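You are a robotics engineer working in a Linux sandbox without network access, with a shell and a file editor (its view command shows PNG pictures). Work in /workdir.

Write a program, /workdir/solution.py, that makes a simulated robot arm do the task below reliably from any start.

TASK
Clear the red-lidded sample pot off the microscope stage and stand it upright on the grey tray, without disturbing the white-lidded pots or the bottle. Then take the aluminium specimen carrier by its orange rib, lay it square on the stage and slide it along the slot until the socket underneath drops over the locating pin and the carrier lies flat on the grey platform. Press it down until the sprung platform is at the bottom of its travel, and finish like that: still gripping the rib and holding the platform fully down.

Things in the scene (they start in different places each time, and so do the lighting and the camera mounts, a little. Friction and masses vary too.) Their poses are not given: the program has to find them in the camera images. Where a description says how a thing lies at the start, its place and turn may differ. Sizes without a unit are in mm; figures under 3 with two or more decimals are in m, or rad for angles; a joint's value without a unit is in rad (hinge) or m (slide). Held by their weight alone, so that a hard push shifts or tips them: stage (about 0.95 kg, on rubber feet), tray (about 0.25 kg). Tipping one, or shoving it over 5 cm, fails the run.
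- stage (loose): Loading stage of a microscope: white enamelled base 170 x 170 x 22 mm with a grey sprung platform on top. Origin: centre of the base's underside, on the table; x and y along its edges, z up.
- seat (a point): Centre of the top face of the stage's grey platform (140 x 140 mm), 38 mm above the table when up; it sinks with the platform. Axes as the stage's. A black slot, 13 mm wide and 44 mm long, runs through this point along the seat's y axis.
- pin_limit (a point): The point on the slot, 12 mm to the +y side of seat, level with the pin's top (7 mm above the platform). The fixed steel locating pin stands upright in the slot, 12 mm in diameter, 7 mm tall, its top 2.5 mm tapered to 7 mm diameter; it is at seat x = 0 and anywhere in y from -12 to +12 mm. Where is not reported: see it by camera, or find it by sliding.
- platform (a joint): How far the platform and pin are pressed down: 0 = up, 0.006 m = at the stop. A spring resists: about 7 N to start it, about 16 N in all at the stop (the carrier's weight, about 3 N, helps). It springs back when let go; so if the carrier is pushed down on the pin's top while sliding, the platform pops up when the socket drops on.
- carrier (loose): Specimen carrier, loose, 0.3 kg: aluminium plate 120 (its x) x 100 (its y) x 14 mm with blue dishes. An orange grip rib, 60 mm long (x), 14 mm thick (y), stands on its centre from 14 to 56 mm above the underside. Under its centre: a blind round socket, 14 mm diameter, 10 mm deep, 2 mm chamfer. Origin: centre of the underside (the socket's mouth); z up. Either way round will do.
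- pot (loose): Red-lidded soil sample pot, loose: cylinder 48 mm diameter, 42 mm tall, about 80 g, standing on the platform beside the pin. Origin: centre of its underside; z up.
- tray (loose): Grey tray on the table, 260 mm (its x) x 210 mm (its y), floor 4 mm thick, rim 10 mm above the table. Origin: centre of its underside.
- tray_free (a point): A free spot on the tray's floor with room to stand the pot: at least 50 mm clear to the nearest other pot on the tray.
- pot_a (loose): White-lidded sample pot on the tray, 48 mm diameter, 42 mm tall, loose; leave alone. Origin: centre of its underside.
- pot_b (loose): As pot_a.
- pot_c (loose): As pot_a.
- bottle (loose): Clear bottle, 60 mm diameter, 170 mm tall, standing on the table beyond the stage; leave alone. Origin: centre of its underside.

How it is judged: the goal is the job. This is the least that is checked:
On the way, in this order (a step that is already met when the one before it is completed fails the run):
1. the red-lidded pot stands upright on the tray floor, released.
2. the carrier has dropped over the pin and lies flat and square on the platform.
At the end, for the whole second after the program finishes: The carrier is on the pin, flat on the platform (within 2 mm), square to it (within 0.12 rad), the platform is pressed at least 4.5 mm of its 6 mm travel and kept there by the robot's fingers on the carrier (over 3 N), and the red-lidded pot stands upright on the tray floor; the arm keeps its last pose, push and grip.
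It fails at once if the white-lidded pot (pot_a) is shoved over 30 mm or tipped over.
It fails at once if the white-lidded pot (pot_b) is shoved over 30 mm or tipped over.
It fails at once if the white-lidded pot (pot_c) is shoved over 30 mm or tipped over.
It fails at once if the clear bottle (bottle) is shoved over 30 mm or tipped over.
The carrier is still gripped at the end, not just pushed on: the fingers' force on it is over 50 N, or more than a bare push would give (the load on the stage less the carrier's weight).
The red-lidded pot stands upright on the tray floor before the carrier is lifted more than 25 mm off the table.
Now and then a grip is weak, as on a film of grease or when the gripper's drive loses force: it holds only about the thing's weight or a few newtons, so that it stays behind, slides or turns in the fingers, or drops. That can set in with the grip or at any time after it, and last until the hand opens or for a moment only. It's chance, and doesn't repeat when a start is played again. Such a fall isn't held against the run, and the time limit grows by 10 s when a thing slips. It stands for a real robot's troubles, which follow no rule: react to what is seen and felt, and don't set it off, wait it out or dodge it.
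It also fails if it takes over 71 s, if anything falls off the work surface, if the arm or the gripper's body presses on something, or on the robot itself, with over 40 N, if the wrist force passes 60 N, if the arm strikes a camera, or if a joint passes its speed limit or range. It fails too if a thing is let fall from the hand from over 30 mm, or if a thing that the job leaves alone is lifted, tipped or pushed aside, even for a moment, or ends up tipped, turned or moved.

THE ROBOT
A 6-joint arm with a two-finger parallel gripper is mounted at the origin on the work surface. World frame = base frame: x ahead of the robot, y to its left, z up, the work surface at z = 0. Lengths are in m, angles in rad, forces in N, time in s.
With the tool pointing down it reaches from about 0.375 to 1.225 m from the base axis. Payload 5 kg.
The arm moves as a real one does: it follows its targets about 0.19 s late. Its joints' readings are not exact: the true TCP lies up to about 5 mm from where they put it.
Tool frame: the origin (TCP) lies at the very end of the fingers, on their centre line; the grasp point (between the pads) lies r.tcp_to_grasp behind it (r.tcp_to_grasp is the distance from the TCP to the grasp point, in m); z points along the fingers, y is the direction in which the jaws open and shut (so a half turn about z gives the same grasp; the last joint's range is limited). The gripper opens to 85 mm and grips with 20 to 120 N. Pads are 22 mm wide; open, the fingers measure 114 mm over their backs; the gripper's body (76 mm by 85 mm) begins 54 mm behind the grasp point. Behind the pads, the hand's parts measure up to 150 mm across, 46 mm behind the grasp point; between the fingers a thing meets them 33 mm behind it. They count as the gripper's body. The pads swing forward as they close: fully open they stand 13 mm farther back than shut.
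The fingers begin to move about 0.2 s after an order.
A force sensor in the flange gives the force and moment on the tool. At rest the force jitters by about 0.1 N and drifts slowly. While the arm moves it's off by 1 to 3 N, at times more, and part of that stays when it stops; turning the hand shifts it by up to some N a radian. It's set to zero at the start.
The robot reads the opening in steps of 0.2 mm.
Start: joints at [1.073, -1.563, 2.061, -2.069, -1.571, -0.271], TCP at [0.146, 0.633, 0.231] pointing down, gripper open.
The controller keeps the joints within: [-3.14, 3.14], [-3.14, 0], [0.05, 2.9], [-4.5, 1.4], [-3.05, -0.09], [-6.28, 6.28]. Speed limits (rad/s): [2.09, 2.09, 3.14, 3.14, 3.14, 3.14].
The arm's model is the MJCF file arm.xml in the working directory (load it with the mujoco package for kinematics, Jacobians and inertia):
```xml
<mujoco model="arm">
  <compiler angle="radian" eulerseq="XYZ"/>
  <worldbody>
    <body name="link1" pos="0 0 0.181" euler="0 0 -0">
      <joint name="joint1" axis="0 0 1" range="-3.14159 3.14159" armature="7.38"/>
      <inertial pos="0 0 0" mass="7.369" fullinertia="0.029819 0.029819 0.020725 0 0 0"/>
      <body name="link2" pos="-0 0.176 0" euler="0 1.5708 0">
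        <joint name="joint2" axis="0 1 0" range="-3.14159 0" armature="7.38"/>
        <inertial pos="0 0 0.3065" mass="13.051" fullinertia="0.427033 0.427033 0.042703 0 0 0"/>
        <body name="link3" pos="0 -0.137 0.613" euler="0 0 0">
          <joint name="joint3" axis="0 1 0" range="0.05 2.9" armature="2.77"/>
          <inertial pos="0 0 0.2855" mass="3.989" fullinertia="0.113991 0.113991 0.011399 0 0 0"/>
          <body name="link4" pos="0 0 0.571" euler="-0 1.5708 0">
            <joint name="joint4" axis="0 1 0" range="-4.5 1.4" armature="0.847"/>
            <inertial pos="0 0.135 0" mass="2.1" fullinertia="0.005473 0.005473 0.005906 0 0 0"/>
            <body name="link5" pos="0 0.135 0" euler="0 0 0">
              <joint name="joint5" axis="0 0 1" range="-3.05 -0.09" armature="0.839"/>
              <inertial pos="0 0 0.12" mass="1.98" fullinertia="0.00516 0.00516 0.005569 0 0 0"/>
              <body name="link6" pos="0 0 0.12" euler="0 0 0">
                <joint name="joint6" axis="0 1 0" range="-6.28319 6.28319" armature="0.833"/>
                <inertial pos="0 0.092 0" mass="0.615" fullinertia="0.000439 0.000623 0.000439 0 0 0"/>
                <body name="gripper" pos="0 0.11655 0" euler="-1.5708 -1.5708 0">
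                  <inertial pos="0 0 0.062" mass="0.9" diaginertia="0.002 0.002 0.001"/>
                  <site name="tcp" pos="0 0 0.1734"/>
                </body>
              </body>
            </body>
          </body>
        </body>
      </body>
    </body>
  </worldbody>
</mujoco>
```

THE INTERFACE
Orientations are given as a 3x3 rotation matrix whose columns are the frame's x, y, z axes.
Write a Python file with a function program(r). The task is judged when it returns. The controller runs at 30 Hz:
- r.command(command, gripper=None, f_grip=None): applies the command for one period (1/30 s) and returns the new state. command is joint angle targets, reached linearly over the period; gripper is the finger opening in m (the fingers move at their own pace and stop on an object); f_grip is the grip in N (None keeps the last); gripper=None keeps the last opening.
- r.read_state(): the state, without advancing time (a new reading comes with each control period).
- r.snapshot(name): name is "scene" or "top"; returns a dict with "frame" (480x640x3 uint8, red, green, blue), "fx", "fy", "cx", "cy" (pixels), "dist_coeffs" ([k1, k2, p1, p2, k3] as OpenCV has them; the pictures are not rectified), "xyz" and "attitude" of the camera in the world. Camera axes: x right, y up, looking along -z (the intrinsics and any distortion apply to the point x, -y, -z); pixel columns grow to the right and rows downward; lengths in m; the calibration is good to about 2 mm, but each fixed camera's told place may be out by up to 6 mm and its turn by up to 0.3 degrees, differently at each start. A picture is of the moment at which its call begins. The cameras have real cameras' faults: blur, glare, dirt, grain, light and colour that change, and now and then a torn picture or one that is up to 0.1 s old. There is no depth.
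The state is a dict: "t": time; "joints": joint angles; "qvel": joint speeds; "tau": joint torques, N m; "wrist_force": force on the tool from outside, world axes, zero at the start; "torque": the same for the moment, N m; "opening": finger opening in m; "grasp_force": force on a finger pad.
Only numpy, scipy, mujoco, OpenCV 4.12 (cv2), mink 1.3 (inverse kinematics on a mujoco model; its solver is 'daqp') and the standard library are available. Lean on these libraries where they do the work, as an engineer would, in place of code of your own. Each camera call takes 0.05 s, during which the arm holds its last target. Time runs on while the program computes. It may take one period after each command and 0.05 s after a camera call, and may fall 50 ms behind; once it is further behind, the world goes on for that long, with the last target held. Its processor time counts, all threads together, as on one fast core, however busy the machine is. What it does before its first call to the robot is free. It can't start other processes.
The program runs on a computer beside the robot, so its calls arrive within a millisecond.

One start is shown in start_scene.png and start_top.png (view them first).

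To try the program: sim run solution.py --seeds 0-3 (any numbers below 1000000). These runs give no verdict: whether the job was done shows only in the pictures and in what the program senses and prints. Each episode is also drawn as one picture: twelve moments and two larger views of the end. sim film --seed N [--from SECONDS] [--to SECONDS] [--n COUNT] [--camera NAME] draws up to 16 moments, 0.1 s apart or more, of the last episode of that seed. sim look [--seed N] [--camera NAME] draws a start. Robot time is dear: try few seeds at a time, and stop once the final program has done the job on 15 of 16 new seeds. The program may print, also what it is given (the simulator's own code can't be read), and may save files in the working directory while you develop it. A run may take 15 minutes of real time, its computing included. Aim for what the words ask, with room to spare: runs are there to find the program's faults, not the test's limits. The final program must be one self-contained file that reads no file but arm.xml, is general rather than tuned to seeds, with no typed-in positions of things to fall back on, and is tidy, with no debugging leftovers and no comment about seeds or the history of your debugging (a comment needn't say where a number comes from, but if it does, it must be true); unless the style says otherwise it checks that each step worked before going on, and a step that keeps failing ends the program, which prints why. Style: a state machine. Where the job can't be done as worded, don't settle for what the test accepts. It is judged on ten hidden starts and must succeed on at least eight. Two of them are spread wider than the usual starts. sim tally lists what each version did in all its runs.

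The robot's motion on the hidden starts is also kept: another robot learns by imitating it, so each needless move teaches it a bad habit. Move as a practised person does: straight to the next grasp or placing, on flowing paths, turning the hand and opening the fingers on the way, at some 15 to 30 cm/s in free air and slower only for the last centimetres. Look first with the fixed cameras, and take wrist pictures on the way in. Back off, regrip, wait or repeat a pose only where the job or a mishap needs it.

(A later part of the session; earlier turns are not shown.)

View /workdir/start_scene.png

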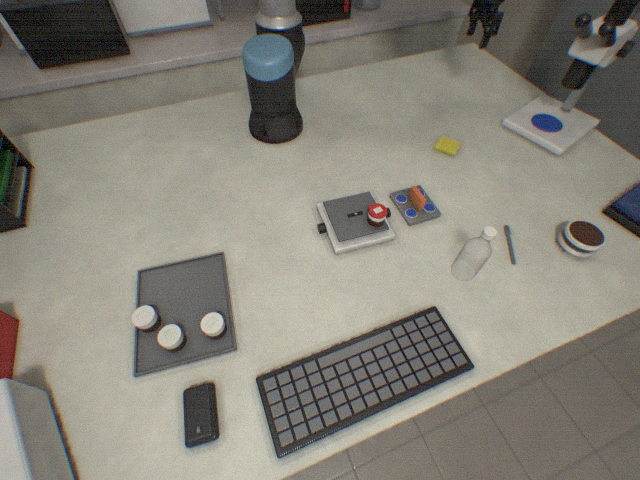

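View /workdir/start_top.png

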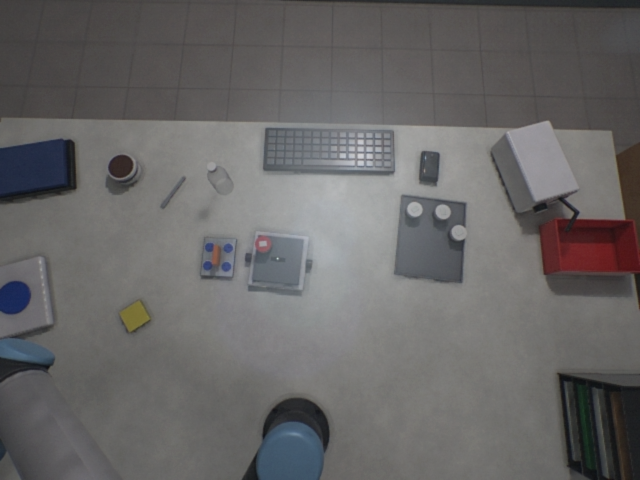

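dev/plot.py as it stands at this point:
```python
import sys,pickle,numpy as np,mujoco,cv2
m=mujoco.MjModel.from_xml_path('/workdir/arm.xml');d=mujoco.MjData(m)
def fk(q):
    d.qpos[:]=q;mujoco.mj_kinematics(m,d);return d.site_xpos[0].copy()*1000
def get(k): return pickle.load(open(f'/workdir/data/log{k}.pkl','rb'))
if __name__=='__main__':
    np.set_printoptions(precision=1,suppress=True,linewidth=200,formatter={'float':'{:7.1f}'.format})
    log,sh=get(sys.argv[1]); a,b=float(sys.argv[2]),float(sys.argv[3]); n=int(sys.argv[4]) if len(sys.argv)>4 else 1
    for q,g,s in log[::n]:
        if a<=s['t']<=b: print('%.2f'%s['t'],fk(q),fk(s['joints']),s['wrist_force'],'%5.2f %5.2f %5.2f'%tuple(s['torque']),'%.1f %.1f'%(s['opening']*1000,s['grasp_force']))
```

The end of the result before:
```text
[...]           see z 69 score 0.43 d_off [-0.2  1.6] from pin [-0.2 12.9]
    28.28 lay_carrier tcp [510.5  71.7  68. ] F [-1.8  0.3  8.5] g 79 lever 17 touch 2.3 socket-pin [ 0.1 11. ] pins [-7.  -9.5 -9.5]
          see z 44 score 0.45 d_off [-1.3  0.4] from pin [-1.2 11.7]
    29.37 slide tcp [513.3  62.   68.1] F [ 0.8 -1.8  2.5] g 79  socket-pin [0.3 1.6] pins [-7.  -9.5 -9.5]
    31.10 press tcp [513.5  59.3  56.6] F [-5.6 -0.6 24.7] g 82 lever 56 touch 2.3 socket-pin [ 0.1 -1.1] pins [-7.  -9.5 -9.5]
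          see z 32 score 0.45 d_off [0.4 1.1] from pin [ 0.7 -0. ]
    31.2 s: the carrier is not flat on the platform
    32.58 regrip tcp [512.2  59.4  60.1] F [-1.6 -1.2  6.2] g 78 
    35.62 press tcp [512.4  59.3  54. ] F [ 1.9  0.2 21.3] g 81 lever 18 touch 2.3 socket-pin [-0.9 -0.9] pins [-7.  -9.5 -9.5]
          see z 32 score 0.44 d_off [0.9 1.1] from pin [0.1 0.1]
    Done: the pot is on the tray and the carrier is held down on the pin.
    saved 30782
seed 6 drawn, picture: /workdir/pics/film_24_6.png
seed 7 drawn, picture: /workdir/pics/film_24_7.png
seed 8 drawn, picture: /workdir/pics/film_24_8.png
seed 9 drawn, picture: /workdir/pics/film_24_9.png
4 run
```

```bash
cd /workdir/dev; python plot.py 32941 21.7 25.8 3; python plot.py 32941 16.6 19 3; echo;python plot.py 30782 32.0 35.7 4;  python - <<'E'
from plot import *
log,sh=get('29426')
a=np.mean([x['frame'] for n,t,x in sh[-6:-3]],0).astype(np.uint8);b=np.mean([x['frame'] for n,t,x in sh[-3:]],0).astype(np.uint8)
z=lambda im,x,y: cv2.resize(im[y:y+120,x:x+160],None,fx=4,fy=4,interpolation=cv2.INTER_CUBIC)
cv2.imwrite('../pics/a.png',np.vstack([np.hstack([a,b]),np.hstack([z(a,300,230),z(b,170,150)])])[...,::-1])
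E
```

View /workdir/pics/a.png

```text
21.77 [  534.9    70.5    66.1] [  534.9    70.5    66.4] [   -3.9     5.4     5.9] -0.05  0.62 -0.08 13.1 79.1
21.92 [  535.4    69.4    66.1] [  535.1    70.4    66.3] [   -4.2     5.7     6.4]  0.17  0.68 -0.08 13.1 79.1
22.02 [  535.9    68.2    66.1] [  535.4    69.9    66.3] [   -2.9     6.8     6.3]  0.49  0.38 -0.08 13.1 79.2
22.12 [  536.0    67.0    66.1] [  535.8    69.0    66.4] [   -3.1     6.8     5.8]  0.54  0.24 -0.07 13.1 79.2
22.22 [  536.2    65.8    66.1] [  536.1    67.9    66.4] [   -2.6     6.9     5.6]  0.56  0.13 -0.08 13.1 79.2
22.32 [  536.3    64.6    66.1] [  536.3    66.8    66.4] [   -2.3     7.2     4.8]  0.54  0.07 -0.08 13.1 79.1
22.42 [  536.4    63.8    65.7] [  536.4    65.4    66.3] [   -1.6     4.6    -1.1] -0.42 -0.08 -0.06 13.1 78.2
22.52 [  536.4    63.8    64.5] [  536.3    64.5    65.9] [   -1.5     5.2    -2.3] -0.16 -0.04 -0.06 13.1 78.0
22.62 [  536.4    63.8    63.3] [  536.3    64.1    65.1] [   -1.7     3.8    -0.4] -0.45  0.00 -0.05 13.1 78.1
22.72 [  536.4    63.8    62.1] [  536.3    63.8    64.1] [   -1.9     3.1    -2.2] -0.75 -0.00 -0.06 13.1 78.0
22.82 [  536.4    63.8    60.9] [  536.3    63.7    62.9] [   -2.0     2.1    -1.7] -0.81  0.04 -0.06 13.1 78.0
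22.92 [  536.4    63.8    59.7] [  536.3    63.7    61.7] [   -2.2     2.3    -1.6] -0.82  0.04 -0.04 13.1 78.0
23.02 [  536.4    63.7    58.5] [  536.4    63.6    60.6] [   -5.3     2.6     4.7] -0.73  0.65 -0.03 13.1 79.0
23.12 [  536.3    63.6    57.3] [  536.5    63.6    59.6] [   -5.4     3.1     6.4] -0.60  0.75 -0.03 13.1 79.2
23.22 [  536.2    63.6    56.1] [  536.5    63.5    58.5] [   -5.4     3.6     8.0] -0.38  0.78 -0.02 13.1 79.5
23.32 [  536.1    63.6    55.2] [  536.5    63.5    57.3] [   -5.8     4.2     9.1] -0.13  0.81 -0.02 13.1 79.7
23.42 [  536.0    63.5    54.8] [  536.5    63.5    56.3] [   -5.8     5.2    10.7]  0.08  0.79 -0.03 13.1 79.8
23.52 [  535.9    63.5    54.5] [  536.5    63.5    55.7] [   -5.5     5.4    11.5]  0.21  0.75 -0.02 13.1 80.0
23.62 [  535.8    63.5    54.1] [  536.5    63.5    55.3] [   -5.1     5.7    12.2]  0.30  0.68 -0.03 13.1 80.1
23.72 [  535.8    63.6    53.8] [  536.5    63.5    55.0] [   -5.0     5.9    12.6]  0.34  0.60 -0.03 13.1 80.2
23.82 [  535.7    63.6    53.6] [  536.5    63.5    54.7] [   -4.4     6.0    13.2]  0.35  0.53 -0.02 13.1 80.3
23.92 [  535.6    63.6    53.4] [  536.5    63.5    54.5] [   -9.9     6.5    24.0]  0.52  2.00 -0.05 13.1 81.9
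24.02 [  535.2    63.7    53.5] [  536.5    63.5    54.5] [  -11.4     6.4    28.3]  0.57  2.50 -0.05 13.1 82.6
24.12 [  534.9    63.7    53.6] [  536.5    63.5    54.5] [   -6.3     6.0    22.3]  0.44  1.16 -0.05 13.1 81.9
24.22 [  534.8    63.7    53.5] [  536.3    63.5    54.6] [    0.5     5.6    13.5]  0.31 -0.74 -0.03 13.1 80.8
24.32 [  534.9    63.7    53.3] [  536.3    63.5    54.6] [    1.3     5.3    13.2]  0.20 -0.94 -0.04 13.1 80.7
24.42 [  534.9    63.7    53.0] [  536.3    63.5    54.5] [   -1.5     5.7    19.2]  0.32 -0.13 -0.04 13.1 81.1
24.52 [  534.9    63.7    53.0] [  536.4    63.5    54.5] [   -5.7     5.9    27.1]  0.44  1.10 -0.05 13.1 82.2
24.62 [  534.8    63.8    53.2] [  536.4    63.5    54.4] [   -6.9     6.1    29.3]  0.48  1.46 -0.05 13.1 82.6
24.72 [  534.6    63.8    53.4] [  536.3    63.5    54.5] [   -3.6     5.8    23.9]  0.37  0.53 -0.05 13.1 82.2
24.82 [  534.6    63.8    53.3] [  536.3    63.5    54.5] [    0.9     5.4    17.4]  0.23 -0.72 -0.04 13.1 81.3
24.92 [  534.7    63.8    53.2] [  536.3    63.5    54.5] [    2.1     5.3    15.6]  0.19 -1.04 -0.03 13.1 81.1
25.02 [  534.8    63.8    53.0] [  536.3    63.5    54.5] [   -0.3     5.9    20.5]  0.29 -0.29 -0.03 13.1 81.2
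25.12 [  534.8    63.8    53.0] [  536.3    63.5    54.5] [   -4.3     5.9    26.2]  0.40  0.70 -0.04 13.1 82.0
25.22 [  534.7    63.8    53.2] [  536.4    63.5    54.4] [   -5.2     5.9    27.8]  0.42  1.01 -0.05 13.1 82.3
25.32 [  534.7    63.8    53.3] [  536.3    63.5    54.5] [   -3.1     5.8    24.4]  0.35  0.44 -0.05 13.1 82.2
25.42 [  534.7    63.8    53.3] [  536.3    63.5    54.5] [   -0.4     5.4    19.4]  0.26 -0.39 -0.02 13.1 81.7
25.52 [  534.7    63.8    53.2] [  536.3    63.5    54.5] [    0.8     5.3    17.7]  0.23 -0.71 -0.03 13.1 81.4
25.62 [  534.7    63.8    53.1] [  536.3    63.5    54.5] [   -0.5     5.4    20.2]  0.29 -0.35 -0.04 13.1 81.5
25.72 [  534.7    63.8    53.0] [  536.3    63.5    54.5] [   -2.4     5.7    23.9]  0.36  0.25 -0.03 13.1 81.7
16.62 [  380.9   308.1    61.1] [  384.4   291.8    87.0] [   -1.6     7.6     1.2]  0.18  0.03 -0.07 44.9 0.0
16.72 [  380.9   308.1    45.1] [  382.6   302.0    73.2] [   -1.4     7.5     0.6]  0.13  0.01 -0.07 44.9 0.0
16.82 [  380.9   308.1    33.4] [  381.6   306.1    57.5] [   -1.3     6.2     0.7]  0.05  0.02 -0.06 44.9 0.0
16.92 [  380.9   308.1    25.7] [  381.2   307.5    43.7] [   -1.6     6.4     0.1]  0.02 -0.02 -0.06 44.9 0.0
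17.02 [  380.9   308.1    22.7] [  381.0   307.9    33.2] [   -1.0     5.7     0.5]  0.01 -0.00 -0.06 44.9 0.0
17.27 [  380.9   308.1    22.0] [  380.8   308.1    23.0] [   -1.3     6.2     0.1] -0.01 -0.02 -0.07 43.6 0.0
17.37 [  380.9   308.1    22.0] [  380.8   308.1    22.3] [   -1.1     6.1    -0.1]  0.00 -0.01 -0.07 29.2 0.0
17.47 [  380.9   308.1    22.0] [  381.0   308.2    22.2] [   -1.3     8.5     1.6]  0.56 -0.00 -0.08 14.3 1.2
17.57 [  380.9   308.1    22.9] [  381.3   308.3    22.4] [   -3.6     4.1    10.5]  0.01  0.67 -0.01 13.1 78.2
17.67 [  380.9   308.1    28.1] [  381.1   308.2    22.6] [   -1.3     6.8    -1.7]  0.17 -0.11 -0.07 13.1 77.6
17.77 [  380.9   308.1    23.5] [  380.6   308.0    25.2] [   -1.5     6.6    -2.5]  0.01  0.01 -0.05 13.8 14.0
17.87 [  380.9   308.1    22.5] [  381.1   308.2    27.2] [   -1.5     5.8     0.9]  0.01 -0.02 -0.07 13.9 6.7
17.97 [  380.9   308.1    21.5] [  381.0   308.2    24.7] [   -1.0     6.2     0.8]  0.30 -0.05 -0.05 13.9 7.9
18.07 [  380.9   308.1    20.5] [  381.0   308.2    22.8] [   -0.9     7.4     0.5]  0.41 -0.06 -0.07 13.9 8.1
18.17 [  380.9   308.1    22.8] [  380.9   308.2    21.8] [   -1.0     7.1     0.6]  0.42 -0.10 -0.07 13.9 7.8
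18.27 [  380.9   308.1    22.8] [  380.9   308.2    22.3] [   -0.8     6.5    -0.7]  0.27 -0.04 -0.07 13.9 5.7
18.37 [  380.9   308.1    22.8] [  380.9   308.1    22.6] [   -0.8     6.2    -0.0] -0.01 -0.02 -0.08 27.2 0.0
18.47 [  380.9   308.1    22.0] [  380.9   308.1    22.7] [   -1.0     6.2    -0.3] -0.01 -0.02 -0.07 42.1 0.0
18.72 [  380.9   308.1    22.0] [  380.9   308.1    22.1] [   -0.9     6.1    -0.5] -0.01 -0.02 -0.07 39.0 0.0
18.82 [  380.9   308.1    22.0] [  380.9   308.1    22.0] [   -1.0     6.3    -0.2] -0.00 -0.03 -0.07 24.3 0.0
18.92 [  380.9   308.1    22.0] [  381.2   308.2    22.2] [   -2.8     4.8     6.2]  0.14  0.50  0.01 13.1 78.0

32.05 [  512.1    59.4    61.6] [  512.6    59.3    62.1] [   -1.8    -1.9    -0.9]  0.00 -0.03  0.05 16.6 0.0
32.18 [  512.1    59.4    60.0] [  512.1    59.4    61.6] [   -2.1    -1.8    -0.6] -0.01 -0.04  0.06 35.3 0.0
32.32 [  512.1    59.4    60.0] [  512.1    59.4    60.6] [   -2.2    -1.9    -0.6] -0.01 -0.05  0.06 36.1 0.0
32.45 [  512.1    59.4    60.0] [  512.1    59.4    60.1] [   -2.2    -1.9    -0.4] -0.00 -0.04  0.04 22.6 0.0
32.58 [  512.1    59.4    60.0] [  512.2    59.4    60.1] [   -3.8    -2.7     2.9] -0.07  0.41  0.08 13.1 78.0
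32.72 [  512.1    59.4    58.4] [  512.2    59.3    59.9] [   -4.0    -2.6     3.6] -0.07  0.48  0.07 13.1 78.0
32.85 [  512.1    59.4    56.8] [  512.2    59.3    58.9] [   -3.6    -2.8     5.0] -0.01  0.62  0.07 13.1 78.3
32.98 [  512.1    59.4    55.2] [  512.3    59.3    57.5] [   -4.8    -2.6     7.3]  0.09  0.77  0.06 13.1 78.7
33.12 [  512.0    59.3    54.1] [  512.3    59.3    56.0] [   -5.7    -2.8     9.2]  0.21  0.94  0.07 13.1 79.0
33.25 [  511.9    59.3    53.7] [  512.4    59.3    54.9] [   -5.6    -2.1    10.2]  0.36  1.05  0.08 13.1 79.2
33.38 [  511.8    59.3    53.2] [  512.3    59.3    54.3] [   -5.7    -1.1    11.1]  0.49  1.03  0.05 13.1 79.4
33.52 [  511.7    59.3    52.9] [  512.5    59.2    54.0] [   -8.5    -1.0    21.3]  0.66  1.90  0.07 13.1 81.0
33.65 [  511.3    59.4    53.0] [  512.6    59.2    54.0] [   -9.4    -0.4    26.0]  0.81  2.25  0.08 13.1 81.6
33.78 [  511.1    59.4    53.1] [  512.5    59.2    54.0] [   -3.7    -0.7    18.8]  0.68  0.65  0.06 13.1 81.0
33.92 [  511.1    59.4    52.9] [  512.5    59.2    54.0] [    0.9    -1.0    13.5]  0.59 -0.53  0.07 13.1 80.2
34.05 [  511.2    59.4    52.6] [  512.5    59.2    54.0] [   -2.9    -0.6    20.5]  0.73  0.44  0.08 13.1 80.7
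34.18 [  511.1    59.4    52.7] [  512.5    59.2    53.9] [   -7.2    -0.3    27.7]  0.89  1.63  0.08 13.1 81.9
34.32 [  510.9    59.5    52.9] [  512.5    59.2    53.9] [   -4.2    -0.7    23.5]  0.77  0.90  0.08 13.1 81.5
34.45 [  510.9    59.5    52.9] [  512.4    59.2    54.0] [    0.9    -1.1    15.6]  0.58 -0.55  0.08 13.1 80.5
34.58 [  511.0    59.5    52.6] [  512.4    59.2    54.0] [    0.2    -1.1    17.5]  0.62 -0.31  0.10 13.1 80.4
34.72 [  511.0    59.5    52.6] [  512.5    59.2    53.9] [   -4.8    -0.3    26.2]  0.79  1.12  0.10 13.1 81.5
34.85 [  510.9    59.5    52.8] [  512.5    59.3    53.9] [   -5.4    -0.2    26.6]  0.79  1.30  0.08 13.1 81.8
34.98 [  510.9    59.5    52.9] [  512.4    59.3    54.0] [   -0.6    -0.9    18.9]  0.62  0.00  0.08 13.1 81.1
35.12 [  511.0    59.6    52.7] [  512.4    59.3    54.0] [    1.3    -1.1    16.1]  0.57 -0.51  0.09 13.1 80.5
35.25 [  511.0    59.6    52.6] [  512.5    59.3    53.9] [   -2.8    -0.9    22.7]  0.63  0.56  0.11 13.1 80.9
35.38 [  511.0    59.6    52.7] [  512.5    59.3    53.9] [   -5.6    -0.8    26.7]  0.68  1.32  0.10 13.1 81.7
35.52 [  510.9    59.6    52.9] [  512.5    59.3    53.9] [   -3.2    -1.1    22.4]  0.58  0.62  0.08 13.1 81.5
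35.70 [  510.9    59.6    52.8] [  512.4    59.3    54.0] [    0.4    -1.5    17.1]  0.46 -0.30  0.09 13.1 80.7
```

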